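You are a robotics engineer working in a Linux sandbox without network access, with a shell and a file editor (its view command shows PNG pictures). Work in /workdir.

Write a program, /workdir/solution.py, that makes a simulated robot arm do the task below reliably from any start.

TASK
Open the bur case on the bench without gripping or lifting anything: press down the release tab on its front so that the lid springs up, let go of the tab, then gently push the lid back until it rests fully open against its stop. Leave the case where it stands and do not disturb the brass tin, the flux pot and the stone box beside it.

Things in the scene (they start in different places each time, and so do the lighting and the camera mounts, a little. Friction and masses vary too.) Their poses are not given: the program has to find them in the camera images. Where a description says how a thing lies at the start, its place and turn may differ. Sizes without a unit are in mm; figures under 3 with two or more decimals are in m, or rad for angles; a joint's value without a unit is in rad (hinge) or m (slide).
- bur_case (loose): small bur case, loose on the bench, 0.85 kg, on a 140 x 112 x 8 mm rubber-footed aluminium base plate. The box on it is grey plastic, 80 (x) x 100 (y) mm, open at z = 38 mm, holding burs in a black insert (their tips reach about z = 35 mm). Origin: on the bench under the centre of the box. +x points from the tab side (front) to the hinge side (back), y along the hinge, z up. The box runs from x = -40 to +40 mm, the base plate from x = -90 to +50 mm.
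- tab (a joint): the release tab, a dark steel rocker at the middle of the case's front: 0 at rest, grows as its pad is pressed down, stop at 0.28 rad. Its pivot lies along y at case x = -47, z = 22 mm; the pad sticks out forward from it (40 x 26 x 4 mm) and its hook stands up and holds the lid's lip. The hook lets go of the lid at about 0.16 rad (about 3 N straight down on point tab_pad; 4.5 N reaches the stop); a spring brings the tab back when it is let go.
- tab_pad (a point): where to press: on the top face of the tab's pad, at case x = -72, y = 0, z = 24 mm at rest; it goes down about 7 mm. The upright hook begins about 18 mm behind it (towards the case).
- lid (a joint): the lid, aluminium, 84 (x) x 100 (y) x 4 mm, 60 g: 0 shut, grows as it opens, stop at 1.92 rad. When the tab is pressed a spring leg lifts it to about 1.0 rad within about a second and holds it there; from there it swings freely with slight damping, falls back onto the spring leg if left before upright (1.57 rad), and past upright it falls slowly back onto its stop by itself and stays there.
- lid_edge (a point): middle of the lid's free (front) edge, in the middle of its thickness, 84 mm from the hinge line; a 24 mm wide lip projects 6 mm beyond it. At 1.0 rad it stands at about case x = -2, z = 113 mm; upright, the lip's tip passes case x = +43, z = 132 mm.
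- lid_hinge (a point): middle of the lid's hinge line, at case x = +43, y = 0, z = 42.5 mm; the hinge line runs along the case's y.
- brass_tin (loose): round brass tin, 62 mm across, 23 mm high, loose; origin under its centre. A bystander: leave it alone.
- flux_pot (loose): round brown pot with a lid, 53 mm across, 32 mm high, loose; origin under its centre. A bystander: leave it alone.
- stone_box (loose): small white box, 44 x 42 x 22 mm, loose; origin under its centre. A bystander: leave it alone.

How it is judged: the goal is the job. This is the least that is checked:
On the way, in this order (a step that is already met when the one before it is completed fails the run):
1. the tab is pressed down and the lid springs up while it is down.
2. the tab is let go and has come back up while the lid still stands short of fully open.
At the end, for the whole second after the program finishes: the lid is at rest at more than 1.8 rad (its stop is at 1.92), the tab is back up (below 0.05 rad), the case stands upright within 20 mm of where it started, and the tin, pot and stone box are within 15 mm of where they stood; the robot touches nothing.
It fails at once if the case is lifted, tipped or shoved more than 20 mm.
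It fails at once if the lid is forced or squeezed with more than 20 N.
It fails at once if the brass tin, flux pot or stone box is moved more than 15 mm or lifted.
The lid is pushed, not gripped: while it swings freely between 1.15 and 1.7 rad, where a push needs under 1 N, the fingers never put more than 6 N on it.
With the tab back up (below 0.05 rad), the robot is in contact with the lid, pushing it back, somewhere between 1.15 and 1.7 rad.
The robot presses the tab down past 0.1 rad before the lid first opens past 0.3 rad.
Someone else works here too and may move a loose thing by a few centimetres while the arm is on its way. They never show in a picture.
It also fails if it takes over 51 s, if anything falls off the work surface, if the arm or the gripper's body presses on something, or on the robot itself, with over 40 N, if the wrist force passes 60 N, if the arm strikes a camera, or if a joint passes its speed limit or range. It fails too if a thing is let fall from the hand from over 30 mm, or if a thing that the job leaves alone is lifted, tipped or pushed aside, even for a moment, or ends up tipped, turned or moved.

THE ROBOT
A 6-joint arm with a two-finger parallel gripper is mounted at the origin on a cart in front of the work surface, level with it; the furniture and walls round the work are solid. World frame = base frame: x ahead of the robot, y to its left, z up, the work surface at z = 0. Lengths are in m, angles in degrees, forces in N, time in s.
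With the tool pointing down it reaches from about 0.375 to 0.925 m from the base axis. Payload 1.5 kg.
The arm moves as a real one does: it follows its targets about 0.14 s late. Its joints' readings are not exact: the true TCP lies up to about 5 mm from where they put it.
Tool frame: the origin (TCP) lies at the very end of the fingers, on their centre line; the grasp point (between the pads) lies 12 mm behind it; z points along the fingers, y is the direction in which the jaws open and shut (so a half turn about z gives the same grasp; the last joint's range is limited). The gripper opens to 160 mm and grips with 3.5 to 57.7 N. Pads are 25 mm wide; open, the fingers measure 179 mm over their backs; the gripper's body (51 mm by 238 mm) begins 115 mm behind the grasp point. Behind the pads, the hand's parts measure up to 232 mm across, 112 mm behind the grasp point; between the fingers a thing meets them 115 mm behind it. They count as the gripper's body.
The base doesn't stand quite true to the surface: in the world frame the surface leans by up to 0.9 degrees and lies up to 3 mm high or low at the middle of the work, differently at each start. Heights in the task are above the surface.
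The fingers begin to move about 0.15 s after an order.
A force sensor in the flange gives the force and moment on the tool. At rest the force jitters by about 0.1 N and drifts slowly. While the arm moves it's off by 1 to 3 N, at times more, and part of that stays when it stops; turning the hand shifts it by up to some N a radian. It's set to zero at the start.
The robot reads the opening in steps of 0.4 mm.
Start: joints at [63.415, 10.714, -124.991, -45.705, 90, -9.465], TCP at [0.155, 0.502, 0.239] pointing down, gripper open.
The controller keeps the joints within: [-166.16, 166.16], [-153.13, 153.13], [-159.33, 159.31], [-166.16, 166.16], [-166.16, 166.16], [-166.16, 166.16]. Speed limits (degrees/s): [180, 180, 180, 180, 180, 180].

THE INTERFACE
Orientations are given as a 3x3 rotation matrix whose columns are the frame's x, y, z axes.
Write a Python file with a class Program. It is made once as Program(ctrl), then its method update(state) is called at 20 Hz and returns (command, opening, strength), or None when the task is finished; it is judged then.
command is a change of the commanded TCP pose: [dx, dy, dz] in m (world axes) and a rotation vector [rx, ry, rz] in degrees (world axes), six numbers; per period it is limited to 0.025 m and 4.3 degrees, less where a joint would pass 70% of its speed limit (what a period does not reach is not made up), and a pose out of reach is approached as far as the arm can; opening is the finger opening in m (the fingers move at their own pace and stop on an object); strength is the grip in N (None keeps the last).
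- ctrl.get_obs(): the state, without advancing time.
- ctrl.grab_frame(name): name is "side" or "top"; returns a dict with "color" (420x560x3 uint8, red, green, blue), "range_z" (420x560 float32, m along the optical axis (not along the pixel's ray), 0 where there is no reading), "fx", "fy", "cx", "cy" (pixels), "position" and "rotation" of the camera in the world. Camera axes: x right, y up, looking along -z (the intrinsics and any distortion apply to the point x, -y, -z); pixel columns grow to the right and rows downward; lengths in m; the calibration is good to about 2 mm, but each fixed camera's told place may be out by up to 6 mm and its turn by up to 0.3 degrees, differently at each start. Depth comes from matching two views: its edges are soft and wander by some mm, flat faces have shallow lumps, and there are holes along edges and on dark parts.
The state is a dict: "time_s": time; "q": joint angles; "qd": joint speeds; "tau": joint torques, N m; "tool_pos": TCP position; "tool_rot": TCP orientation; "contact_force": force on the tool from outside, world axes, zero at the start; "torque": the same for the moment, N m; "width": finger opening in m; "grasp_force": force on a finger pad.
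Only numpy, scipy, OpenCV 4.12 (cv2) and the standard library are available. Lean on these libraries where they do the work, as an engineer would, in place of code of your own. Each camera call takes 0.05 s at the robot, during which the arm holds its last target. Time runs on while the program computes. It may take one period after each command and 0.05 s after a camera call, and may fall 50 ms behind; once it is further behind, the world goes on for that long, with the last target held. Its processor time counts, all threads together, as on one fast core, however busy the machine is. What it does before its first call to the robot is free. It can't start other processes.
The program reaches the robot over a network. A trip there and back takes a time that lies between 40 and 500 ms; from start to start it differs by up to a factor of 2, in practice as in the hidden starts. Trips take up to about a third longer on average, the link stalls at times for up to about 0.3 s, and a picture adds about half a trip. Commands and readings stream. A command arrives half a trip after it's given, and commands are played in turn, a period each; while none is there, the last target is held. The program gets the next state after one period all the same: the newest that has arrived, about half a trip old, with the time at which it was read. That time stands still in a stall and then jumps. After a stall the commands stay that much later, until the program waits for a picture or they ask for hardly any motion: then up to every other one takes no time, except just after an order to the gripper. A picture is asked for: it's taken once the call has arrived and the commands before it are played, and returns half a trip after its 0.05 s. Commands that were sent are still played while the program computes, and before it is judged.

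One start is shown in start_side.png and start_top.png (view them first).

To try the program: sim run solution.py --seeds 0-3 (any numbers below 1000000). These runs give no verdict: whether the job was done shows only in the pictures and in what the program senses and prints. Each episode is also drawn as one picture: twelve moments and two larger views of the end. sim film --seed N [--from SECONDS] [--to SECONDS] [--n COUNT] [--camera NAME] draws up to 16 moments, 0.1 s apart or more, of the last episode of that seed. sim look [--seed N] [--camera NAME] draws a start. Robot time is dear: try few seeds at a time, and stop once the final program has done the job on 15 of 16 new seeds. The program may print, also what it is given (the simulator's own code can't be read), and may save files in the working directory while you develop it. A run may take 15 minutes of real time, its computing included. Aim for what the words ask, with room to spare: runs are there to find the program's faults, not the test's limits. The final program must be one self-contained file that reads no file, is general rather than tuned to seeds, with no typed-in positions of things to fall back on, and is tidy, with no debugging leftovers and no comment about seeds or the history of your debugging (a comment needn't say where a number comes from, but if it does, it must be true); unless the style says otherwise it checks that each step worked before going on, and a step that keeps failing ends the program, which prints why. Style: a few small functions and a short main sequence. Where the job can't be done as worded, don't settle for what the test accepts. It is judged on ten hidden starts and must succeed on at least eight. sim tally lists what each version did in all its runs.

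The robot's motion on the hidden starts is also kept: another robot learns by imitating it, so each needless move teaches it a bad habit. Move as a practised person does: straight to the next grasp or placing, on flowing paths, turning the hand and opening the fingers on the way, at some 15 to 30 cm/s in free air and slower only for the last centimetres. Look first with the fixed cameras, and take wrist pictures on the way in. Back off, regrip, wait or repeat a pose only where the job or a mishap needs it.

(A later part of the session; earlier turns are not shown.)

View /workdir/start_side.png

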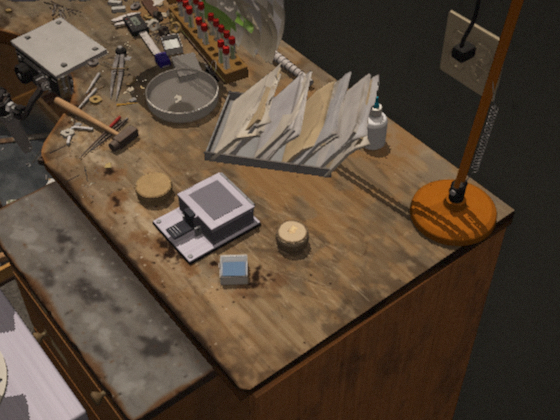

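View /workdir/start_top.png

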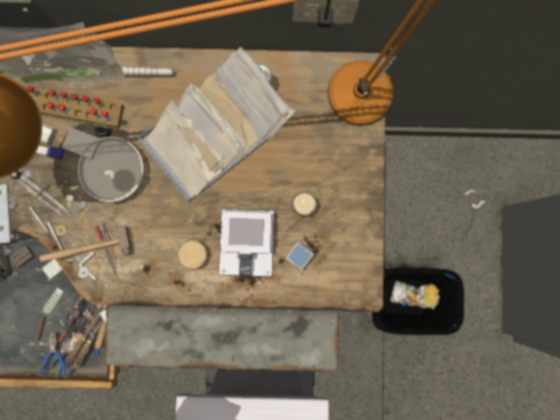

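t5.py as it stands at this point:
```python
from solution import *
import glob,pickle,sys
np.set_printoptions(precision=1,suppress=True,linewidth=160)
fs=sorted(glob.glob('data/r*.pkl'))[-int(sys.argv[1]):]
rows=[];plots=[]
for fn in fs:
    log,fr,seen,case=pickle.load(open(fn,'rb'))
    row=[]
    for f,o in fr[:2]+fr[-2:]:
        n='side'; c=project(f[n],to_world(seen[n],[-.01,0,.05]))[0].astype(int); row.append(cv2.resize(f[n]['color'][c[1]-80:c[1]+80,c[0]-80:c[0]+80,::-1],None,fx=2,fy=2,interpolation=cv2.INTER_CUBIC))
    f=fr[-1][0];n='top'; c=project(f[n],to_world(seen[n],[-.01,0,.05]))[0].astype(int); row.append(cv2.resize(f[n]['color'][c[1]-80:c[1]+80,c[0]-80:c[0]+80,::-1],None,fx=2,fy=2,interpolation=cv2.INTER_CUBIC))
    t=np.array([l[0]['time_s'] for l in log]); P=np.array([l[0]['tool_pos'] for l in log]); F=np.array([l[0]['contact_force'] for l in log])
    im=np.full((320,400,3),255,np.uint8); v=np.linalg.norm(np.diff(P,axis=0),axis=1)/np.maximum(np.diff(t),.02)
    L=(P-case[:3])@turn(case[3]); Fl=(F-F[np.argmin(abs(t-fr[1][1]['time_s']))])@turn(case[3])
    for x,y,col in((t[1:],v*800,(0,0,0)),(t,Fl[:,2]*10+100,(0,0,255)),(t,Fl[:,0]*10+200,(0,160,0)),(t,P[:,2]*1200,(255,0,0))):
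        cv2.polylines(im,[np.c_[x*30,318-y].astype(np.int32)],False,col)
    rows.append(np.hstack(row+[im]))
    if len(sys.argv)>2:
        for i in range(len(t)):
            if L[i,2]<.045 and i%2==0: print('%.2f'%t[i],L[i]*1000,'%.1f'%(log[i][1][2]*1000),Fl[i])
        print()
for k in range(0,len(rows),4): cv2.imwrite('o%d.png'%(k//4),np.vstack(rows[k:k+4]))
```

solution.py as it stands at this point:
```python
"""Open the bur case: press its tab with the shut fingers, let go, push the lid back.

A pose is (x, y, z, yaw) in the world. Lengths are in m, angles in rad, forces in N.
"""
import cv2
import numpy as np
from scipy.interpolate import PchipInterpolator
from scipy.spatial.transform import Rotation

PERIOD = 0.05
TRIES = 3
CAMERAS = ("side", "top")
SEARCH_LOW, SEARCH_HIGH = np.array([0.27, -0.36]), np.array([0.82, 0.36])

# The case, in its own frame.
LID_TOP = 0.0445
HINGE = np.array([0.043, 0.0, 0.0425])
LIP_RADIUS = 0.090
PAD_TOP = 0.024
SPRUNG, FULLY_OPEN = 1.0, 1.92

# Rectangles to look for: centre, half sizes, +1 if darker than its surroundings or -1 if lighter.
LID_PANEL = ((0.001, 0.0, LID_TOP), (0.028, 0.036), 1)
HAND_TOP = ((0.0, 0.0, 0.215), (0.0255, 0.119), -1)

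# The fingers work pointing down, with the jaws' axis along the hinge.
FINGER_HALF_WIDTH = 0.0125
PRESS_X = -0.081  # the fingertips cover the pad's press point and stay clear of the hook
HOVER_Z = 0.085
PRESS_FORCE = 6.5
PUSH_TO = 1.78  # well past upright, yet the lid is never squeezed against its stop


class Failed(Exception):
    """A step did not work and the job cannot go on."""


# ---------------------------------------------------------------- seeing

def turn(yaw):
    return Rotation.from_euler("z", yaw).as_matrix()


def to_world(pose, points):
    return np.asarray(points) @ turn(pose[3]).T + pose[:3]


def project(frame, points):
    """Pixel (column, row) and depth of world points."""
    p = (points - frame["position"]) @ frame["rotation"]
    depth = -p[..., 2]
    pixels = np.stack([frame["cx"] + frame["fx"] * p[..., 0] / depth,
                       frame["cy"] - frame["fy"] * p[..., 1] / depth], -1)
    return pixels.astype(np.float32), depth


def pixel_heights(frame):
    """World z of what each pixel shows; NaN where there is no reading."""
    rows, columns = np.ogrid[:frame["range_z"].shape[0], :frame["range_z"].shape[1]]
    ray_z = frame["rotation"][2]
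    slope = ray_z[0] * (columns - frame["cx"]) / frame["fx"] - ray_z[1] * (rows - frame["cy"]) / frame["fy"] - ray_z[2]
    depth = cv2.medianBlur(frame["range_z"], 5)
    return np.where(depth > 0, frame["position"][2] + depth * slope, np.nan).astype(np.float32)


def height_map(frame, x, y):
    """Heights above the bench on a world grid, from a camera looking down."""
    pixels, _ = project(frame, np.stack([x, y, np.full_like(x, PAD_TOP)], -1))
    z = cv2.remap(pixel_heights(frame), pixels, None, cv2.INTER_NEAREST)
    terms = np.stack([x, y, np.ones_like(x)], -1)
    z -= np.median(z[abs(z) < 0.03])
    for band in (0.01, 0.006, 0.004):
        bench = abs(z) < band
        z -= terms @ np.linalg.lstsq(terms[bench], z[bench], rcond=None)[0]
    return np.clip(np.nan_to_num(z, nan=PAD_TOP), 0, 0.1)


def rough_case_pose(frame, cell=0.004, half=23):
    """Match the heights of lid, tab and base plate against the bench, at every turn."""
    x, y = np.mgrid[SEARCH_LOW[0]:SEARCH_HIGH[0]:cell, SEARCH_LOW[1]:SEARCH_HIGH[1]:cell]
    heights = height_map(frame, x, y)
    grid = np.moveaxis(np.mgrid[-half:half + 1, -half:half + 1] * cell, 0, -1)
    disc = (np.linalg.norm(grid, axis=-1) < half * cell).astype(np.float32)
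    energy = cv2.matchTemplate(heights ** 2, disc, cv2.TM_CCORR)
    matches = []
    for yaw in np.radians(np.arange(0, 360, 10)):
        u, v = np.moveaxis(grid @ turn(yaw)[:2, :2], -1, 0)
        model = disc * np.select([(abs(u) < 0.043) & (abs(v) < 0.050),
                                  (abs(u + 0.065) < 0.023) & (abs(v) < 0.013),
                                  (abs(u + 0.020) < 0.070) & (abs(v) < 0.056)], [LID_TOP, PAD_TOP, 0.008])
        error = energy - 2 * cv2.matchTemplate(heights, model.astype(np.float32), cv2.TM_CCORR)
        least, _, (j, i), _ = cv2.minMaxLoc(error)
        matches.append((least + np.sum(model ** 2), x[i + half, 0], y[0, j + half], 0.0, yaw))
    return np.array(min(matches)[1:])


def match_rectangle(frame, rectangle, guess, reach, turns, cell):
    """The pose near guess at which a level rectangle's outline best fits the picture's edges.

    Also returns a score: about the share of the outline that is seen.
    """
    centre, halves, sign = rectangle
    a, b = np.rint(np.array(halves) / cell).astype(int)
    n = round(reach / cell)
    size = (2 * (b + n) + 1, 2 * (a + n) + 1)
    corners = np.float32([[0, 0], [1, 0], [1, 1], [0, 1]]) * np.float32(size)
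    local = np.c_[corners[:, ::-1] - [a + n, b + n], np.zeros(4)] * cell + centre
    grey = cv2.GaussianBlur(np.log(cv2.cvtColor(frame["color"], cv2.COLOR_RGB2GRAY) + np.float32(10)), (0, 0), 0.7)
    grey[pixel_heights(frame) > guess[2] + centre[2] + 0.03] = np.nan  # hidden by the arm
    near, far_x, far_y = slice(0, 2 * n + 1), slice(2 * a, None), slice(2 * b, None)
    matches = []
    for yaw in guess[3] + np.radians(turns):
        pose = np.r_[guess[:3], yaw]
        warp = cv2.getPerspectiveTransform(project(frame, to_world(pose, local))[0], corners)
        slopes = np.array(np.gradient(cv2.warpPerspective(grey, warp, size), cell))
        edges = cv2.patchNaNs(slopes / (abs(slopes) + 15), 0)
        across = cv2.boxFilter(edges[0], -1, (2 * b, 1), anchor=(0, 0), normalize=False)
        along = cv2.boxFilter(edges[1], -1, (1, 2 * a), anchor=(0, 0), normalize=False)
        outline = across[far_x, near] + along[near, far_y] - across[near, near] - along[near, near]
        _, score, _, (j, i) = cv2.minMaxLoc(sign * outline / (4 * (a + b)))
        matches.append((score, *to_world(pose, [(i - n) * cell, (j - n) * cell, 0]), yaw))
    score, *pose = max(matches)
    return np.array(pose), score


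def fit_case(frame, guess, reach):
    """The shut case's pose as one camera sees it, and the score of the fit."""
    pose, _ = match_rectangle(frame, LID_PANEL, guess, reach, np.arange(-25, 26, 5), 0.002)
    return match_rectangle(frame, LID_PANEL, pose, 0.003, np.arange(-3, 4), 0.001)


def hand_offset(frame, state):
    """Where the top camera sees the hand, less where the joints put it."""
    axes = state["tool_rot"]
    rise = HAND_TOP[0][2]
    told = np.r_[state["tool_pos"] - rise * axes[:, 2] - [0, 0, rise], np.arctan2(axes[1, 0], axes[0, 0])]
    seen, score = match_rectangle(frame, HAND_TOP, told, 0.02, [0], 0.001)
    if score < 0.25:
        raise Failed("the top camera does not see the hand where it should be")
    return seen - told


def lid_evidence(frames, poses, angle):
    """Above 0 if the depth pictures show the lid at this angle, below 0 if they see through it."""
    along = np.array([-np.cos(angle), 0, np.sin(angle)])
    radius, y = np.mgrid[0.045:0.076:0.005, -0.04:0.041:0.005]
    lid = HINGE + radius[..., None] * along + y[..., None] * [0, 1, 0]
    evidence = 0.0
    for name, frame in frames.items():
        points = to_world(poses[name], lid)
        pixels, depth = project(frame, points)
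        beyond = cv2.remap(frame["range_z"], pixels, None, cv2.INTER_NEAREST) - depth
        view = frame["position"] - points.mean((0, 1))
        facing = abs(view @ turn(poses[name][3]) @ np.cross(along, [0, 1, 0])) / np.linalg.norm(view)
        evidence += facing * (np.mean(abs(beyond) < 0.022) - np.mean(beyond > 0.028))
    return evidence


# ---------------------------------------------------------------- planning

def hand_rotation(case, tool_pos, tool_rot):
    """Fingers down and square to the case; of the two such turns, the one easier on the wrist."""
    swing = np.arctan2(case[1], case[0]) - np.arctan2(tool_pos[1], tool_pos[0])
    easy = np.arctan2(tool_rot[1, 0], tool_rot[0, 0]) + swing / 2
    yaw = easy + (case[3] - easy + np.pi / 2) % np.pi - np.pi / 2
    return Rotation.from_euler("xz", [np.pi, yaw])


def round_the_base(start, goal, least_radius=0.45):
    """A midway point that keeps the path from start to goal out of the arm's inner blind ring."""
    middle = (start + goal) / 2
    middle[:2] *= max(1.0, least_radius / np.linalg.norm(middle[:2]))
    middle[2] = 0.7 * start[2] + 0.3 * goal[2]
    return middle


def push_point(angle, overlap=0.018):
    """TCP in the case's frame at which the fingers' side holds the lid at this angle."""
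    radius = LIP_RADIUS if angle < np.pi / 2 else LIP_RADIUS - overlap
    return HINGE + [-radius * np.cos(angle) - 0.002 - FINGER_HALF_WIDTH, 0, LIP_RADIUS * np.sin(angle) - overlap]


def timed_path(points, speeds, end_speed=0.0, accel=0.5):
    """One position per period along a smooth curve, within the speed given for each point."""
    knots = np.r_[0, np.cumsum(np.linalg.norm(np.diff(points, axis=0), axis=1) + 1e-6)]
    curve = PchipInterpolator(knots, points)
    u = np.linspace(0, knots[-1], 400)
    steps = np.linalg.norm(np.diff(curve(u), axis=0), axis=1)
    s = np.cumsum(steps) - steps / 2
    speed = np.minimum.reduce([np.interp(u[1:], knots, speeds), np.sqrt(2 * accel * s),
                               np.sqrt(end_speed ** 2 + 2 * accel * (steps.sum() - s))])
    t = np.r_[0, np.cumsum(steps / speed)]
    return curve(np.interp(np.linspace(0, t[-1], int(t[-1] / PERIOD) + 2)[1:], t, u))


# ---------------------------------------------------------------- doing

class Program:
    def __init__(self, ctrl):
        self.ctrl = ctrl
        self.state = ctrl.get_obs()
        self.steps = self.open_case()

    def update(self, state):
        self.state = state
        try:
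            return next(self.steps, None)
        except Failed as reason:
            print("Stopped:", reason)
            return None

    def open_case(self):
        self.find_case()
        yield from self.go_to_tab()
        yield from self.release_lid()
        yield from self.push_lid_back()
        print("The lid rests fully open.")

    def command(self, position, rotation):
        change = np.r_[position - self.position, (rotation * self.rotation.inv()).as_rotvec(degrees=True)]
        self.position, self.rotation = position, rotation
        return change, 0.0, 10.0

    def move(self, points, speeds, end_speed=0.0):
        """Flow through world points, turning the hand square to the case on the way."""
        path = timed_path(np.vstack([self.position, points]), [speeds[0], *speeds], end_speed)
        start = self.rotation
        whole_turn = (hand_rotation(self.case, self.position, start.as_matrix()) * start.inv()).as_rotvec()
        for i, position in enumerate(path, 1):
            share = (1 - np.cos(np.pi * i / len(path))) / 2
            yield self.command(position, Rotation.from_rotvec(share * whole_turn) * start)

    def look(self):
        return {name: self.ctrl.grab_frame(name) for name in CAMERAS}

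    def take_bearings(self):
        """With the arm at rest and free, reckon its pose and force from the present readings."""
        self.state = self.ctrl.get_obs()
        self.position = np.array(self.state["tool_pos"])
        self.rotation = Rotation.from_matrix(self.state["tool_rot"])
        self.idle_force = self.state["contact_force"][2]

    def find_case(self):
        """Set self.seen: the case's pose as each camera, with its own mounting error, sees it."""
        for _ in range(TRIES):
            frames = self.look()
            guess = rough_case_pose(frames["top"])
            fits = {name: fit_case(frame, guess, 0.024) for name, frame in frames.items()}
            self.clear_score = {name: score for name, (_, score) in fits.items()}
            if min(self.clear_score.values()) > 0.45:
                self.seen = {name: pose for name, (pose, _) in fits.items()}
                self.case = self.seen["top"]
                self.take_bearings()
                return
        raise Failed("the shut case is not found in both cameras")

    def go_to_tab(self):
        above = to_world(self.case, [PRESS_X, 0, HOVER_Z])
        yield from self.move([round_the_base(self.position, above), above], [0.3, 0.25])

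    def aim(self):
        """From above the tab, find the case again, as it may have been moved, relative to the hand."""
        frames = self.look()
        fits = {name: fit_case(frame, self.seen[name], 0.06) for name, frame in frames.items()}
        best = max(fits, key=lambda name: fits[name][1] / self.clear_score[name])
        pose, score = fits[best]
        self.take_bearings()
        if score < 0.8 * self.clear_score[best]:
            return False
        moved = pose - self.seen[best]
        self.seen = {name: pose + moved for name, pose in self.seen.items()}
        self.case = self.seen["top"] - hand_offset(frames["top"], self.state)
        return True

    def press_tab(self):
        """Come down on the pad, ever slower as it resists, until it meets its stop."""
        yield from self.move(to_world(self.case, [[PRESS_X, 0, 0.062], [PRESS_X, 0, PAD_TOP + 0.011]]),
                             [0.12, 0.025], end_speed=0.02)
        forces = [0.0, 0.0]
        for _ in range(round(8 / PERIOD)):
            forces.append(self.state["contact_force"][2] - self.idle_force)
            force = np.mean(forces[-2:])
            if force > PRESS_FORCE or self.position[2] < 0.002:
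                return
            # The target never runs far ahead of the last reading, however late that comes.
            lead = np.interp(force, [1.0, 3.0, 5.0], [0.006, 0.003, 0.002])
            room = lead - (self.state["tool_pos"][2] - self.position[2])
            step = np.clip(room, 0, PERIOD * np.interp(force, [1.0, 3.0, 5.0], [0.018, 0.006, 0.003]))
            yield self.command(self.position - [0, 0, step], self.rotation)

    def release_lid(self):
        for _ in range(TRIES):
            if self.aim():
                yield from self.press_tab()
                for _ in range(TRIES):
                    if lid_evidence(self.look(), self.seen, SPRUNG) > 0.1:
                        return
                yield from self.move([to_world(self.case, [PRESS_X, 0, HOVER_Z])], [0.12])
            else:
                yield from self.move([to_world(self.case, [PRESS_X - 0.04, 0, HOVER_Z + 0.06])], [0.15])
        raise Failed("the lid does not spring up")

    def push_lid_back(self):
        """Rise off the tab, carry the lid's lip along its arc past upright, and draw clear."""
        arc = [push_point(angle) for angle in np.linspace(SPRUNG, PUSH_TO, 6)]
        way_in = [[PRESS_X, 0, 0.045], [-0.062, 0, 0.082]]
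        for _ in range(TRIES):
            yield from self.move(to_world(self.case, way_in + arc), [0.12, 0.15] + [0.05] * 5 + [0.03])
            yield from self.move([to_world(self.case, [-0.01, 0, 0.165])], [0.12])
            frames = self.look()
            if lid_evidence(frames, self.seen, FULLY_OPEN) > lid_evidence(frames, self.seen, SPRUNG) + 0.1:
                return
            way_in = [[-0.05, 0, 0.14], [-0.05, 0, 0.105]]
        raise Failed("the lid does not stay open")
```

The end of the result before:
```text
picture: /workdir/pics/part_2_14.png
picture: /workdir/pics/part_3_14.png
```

```bash
cd /workdir; cat > t6.py <<'E'
from solution import *
import glob,pickle,sys
fs=sorted(glob.glob('data/r*.pkl'))[-int(sys.argv[1]):]
T=[]
for fn in fs:
    log,fr,seen,case=pickle.load(open(fn,'rb'))
    n='side'; c=project(fr[0][0][n],to_world(seen[n],[-.01,0,.03]))[0].astype(int); sl=np.s_[c[1]-100:c[1]+100,c[0]-125:c[0]+125]
    g=[np.log(f[0][n]['color'][sl].mean(2)+10) for f in(fr[0],fr[-1])]
    g=[np.clip(128+250*(cv2.GaussianBlur(x,(0,0),.7)-cv2.GaussianBlur(x,(0,0),3)),0,255).astype(np.uint8) for x in g]
    T.append(cv2.resize(np.dstack([g[0],g[0],g[1]]),None,fx=2,fy=2))
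cv2.imwrite('o.png',np.vstack([np.hstack(T[i:i+4]) for i in range(0,len(T),4)]))
E
python3 t6.py 12
python3 - <<'E'
s=open('/workdir/wrap.txt').read()
s=s[:s.index('    def open_case')]
open('/workdir/wrap.txt','w').write(s)
open('/workdir/still.txt','w').write('''    def open_case(s):
        yield from super().open_case()
        seq=[s.fr[-1][0]['side']]+[s.ctrl.grab_frame('side') for _ in range(8)]
        c=project(seq[0],to_world(s.seen['side'],[.04,0,.07]))[0].astype(int); sl=np.s_[c[1]-55:c[1]+55,c[0]-55:c[0]+55]
        ims=[seq[-1]['color'][sl][...,::-1]]+[cv2.absdiff(f['color'][sl],seq[-1]['color'][sl]).clip(0,63)*4 for f in seq[:4]]
        cv2.imwrite('/workdir/data/still%d.png'%time.time_ns(),cv2.resize(np.hstack(ims),None,fx=3,fy=3))
''')
E
cat solution.py wrap.txt still.txt > dev.py; sim run dev.py --seeds 20-23 | grep -v drawn; python3 -c "
import cv2,glob,numpy as np
cv2.imwrite('o1.png',np.vstack([cv2.imread(f) for f in sorted(glob.glob('data/still*'))[-4:]]))"
```

View /workdir/o.png

View /workdir/o1.png

```text
seed 20: ran (13.09 s, 0.05 s of it while the program computed)
  peaks (forces smoothed over 0.04 s; joint_speed as a share of its limit): {'wrist_N': 13.92, 'joint_speed': 0.28}
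  printed:
    look 0.22 [0.1536 0.4998 0.2345] fz -0.1 q6 -9 q3 -125
      fit_case  (array([ 0.5098, -0.1423,  0.    ,  1.7802]), 0.8950806856155396)
      fit_case  (array([ 0.5056, -0.1472,  0.    ,  1.7802]), 0.8225033283233643)
    look 4.07 [ 0.5232 -0.2237  0.0891] fz 0.0 q6 -134 q3 -125
      fit_case  (array([ 0.5088, -0.1425,  0.    ,  1.7802]), 0.5912778973579407)
      fit_case  (array([ 0.5056, -0.1472,  0.    ,  1.7802]), 0.8019940853118896)
      hand_offset  [ 0.0017 -0.0078  0.      0.    ]
    look 7.07 [ 0.521  -0.2192  0.0176] fz 13.0 q6 -134 q3 -125
      lid_evidence 1.0 0.6191368776862833
    look 10.83 [ 0.5056 -0.1494  0.1645] fz 0.5 q6 -128 q3 -130
      lid_evidence 1.92 0.9318022202468836
      lid_evidence 1.0 -0.3882353471650321
    The lid rests fully open.
seed 21: ran (11.72 s, 0.07 s of it while the program computed)
  peaks (forces smoothed over 0.04 s; joint_speed as a share of its limit): {'wrist_N': 14.31, 'joint_speed': 0.24}
  printed:
    look 0.21 [0.1518 0.4965 0.2337] fz 0.1 q6 -9 q3 -125
      fit_case  (array([0.472 , 0.0568, 0.    , 0.6632]), 0.8614586591720581)
      fit_case  (array([0.4857, 0.067 , 0.    , 0.6807]), 0.7742172479629517)
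    look 3.24 [0.4263 0.0216 0.0904] fz 0.8 q6 -48 q3 -151
      fit_case  (array([0.4541, 0.01  , 0.    , 0.733 ]), 0.6451150178909302)
      fit_case  (array([0.4858, 0.0683, 0.    , 0.6981]), 0.6550278067588806)
      hand_offset  [0.0064 0.0064 0.     0.    ]
    look 5.49 [0.417  0.0095 0.0197] fz 13.3 q6 -51 q3 -151
      lid_evidence 1.0 0.4045234951299203
    look 9.27 [0.4713 0.0553 0.1647] fz -0.5 q6 -44 q3 -139
      lid_evidence 1.92 0.7769326289588206
      lid_evidence 1.0 -0.18246477552868345
    The lid rests fully open.
seed 22: ran (12.8 s, 0.11 s of it while the program computed)
  peaks (forces smoothed over 0.04 s; joint_speed as a share of its limit): {'wrist_N': 16.75, 'joint_speed': 0.21}
  printed:
    look 0.22 [0.1538 0.5003 0.2373] fz 0.3 q6 -9 q3 -125
      fit_case  (array([ 0.5054, -0.006 ,  0.    ,  0.5236]), 0.8891323804855347)
      fit_case  (array([ 0.5069, -0.0086,  0.    ,  0.5236]), 0.7260361909866333)
    look 3.40 [ 0.4384 -0.0475  0.0869] fz -0.5 q6 -48 q3 -148
      fit_case  (array([ 0.5054, -0.006 ,  0.    ,  0.5061]), 0.6415586471557617)
      fit_case  (array([ 0.5069, -0.0086,  0.    ,  0.5236]), 0.762575089931488)
      hand_offset  [ 0.0001 -0.0022  0.      0.    ]
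    look 6.66 [ 0.4361 -0.0471  0.0154] fz 16.6 q6 -48 q3 -147
      lid_evidence 1.0 0.4903784654240755
    look 10.53 [ 0.4974 -0.0113  0.1645] fz -0.3 q6 -41 q3 -135
      lid_evidence 1.92 1.0120998742897556
      lid_evidence 1.0 -0.1579073728628817
    The lid rests fully open.
seed 23: ran (12.68 s, 0.06 s of it while the program computed)
  peaks (forces smoothed over 0.04 s; joint_speed as a share of its limit): {'wrist_N': 18.99, 'joint_speed': 0.21}
  printed:
    look 0.28 [0.1536 0.4998 0.2345] fz -0.2 q6 -9 q3 -125
      fit_case  (array([ 0.5269, -0.0545,  0.    ,  4.119 ]), 0.8722779750823975)
      fit_case  (array([ 0.5307, -0.0596,  0.    ,  4.119 ]), 0.7805396318435669)
    look 3.52 [0.5765 0.0102 0.0894] fz 0.7 q6 -64 q3 -124
      fit_case  (array([ 0.5269, -0.0545,  0.    ,  4.119 ]), 0.8890681266784668)
      fit_case  (array([ 0.5301, -0.0604,  0.    ,  4.1364]), 0.764751672744751)
      hand_offset  [ 0.0033 -0.0022  0.      0.    ]
    look 6.00 [0.5734 0.0087 0.018 ] fz 16.1 q6 -64 q3 -124
      lid_evidence 1.0 1.441144948937008
    look 9.94 [ 0.5326 -0.0498  0.1641] fz -1.2 q6 -71 q3 -129
      lid_evidence 1.92 0.6768064026748339
      lid_evidence 1.0 -0.9210039030799445
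    The lid rests fully open.
4 run
```

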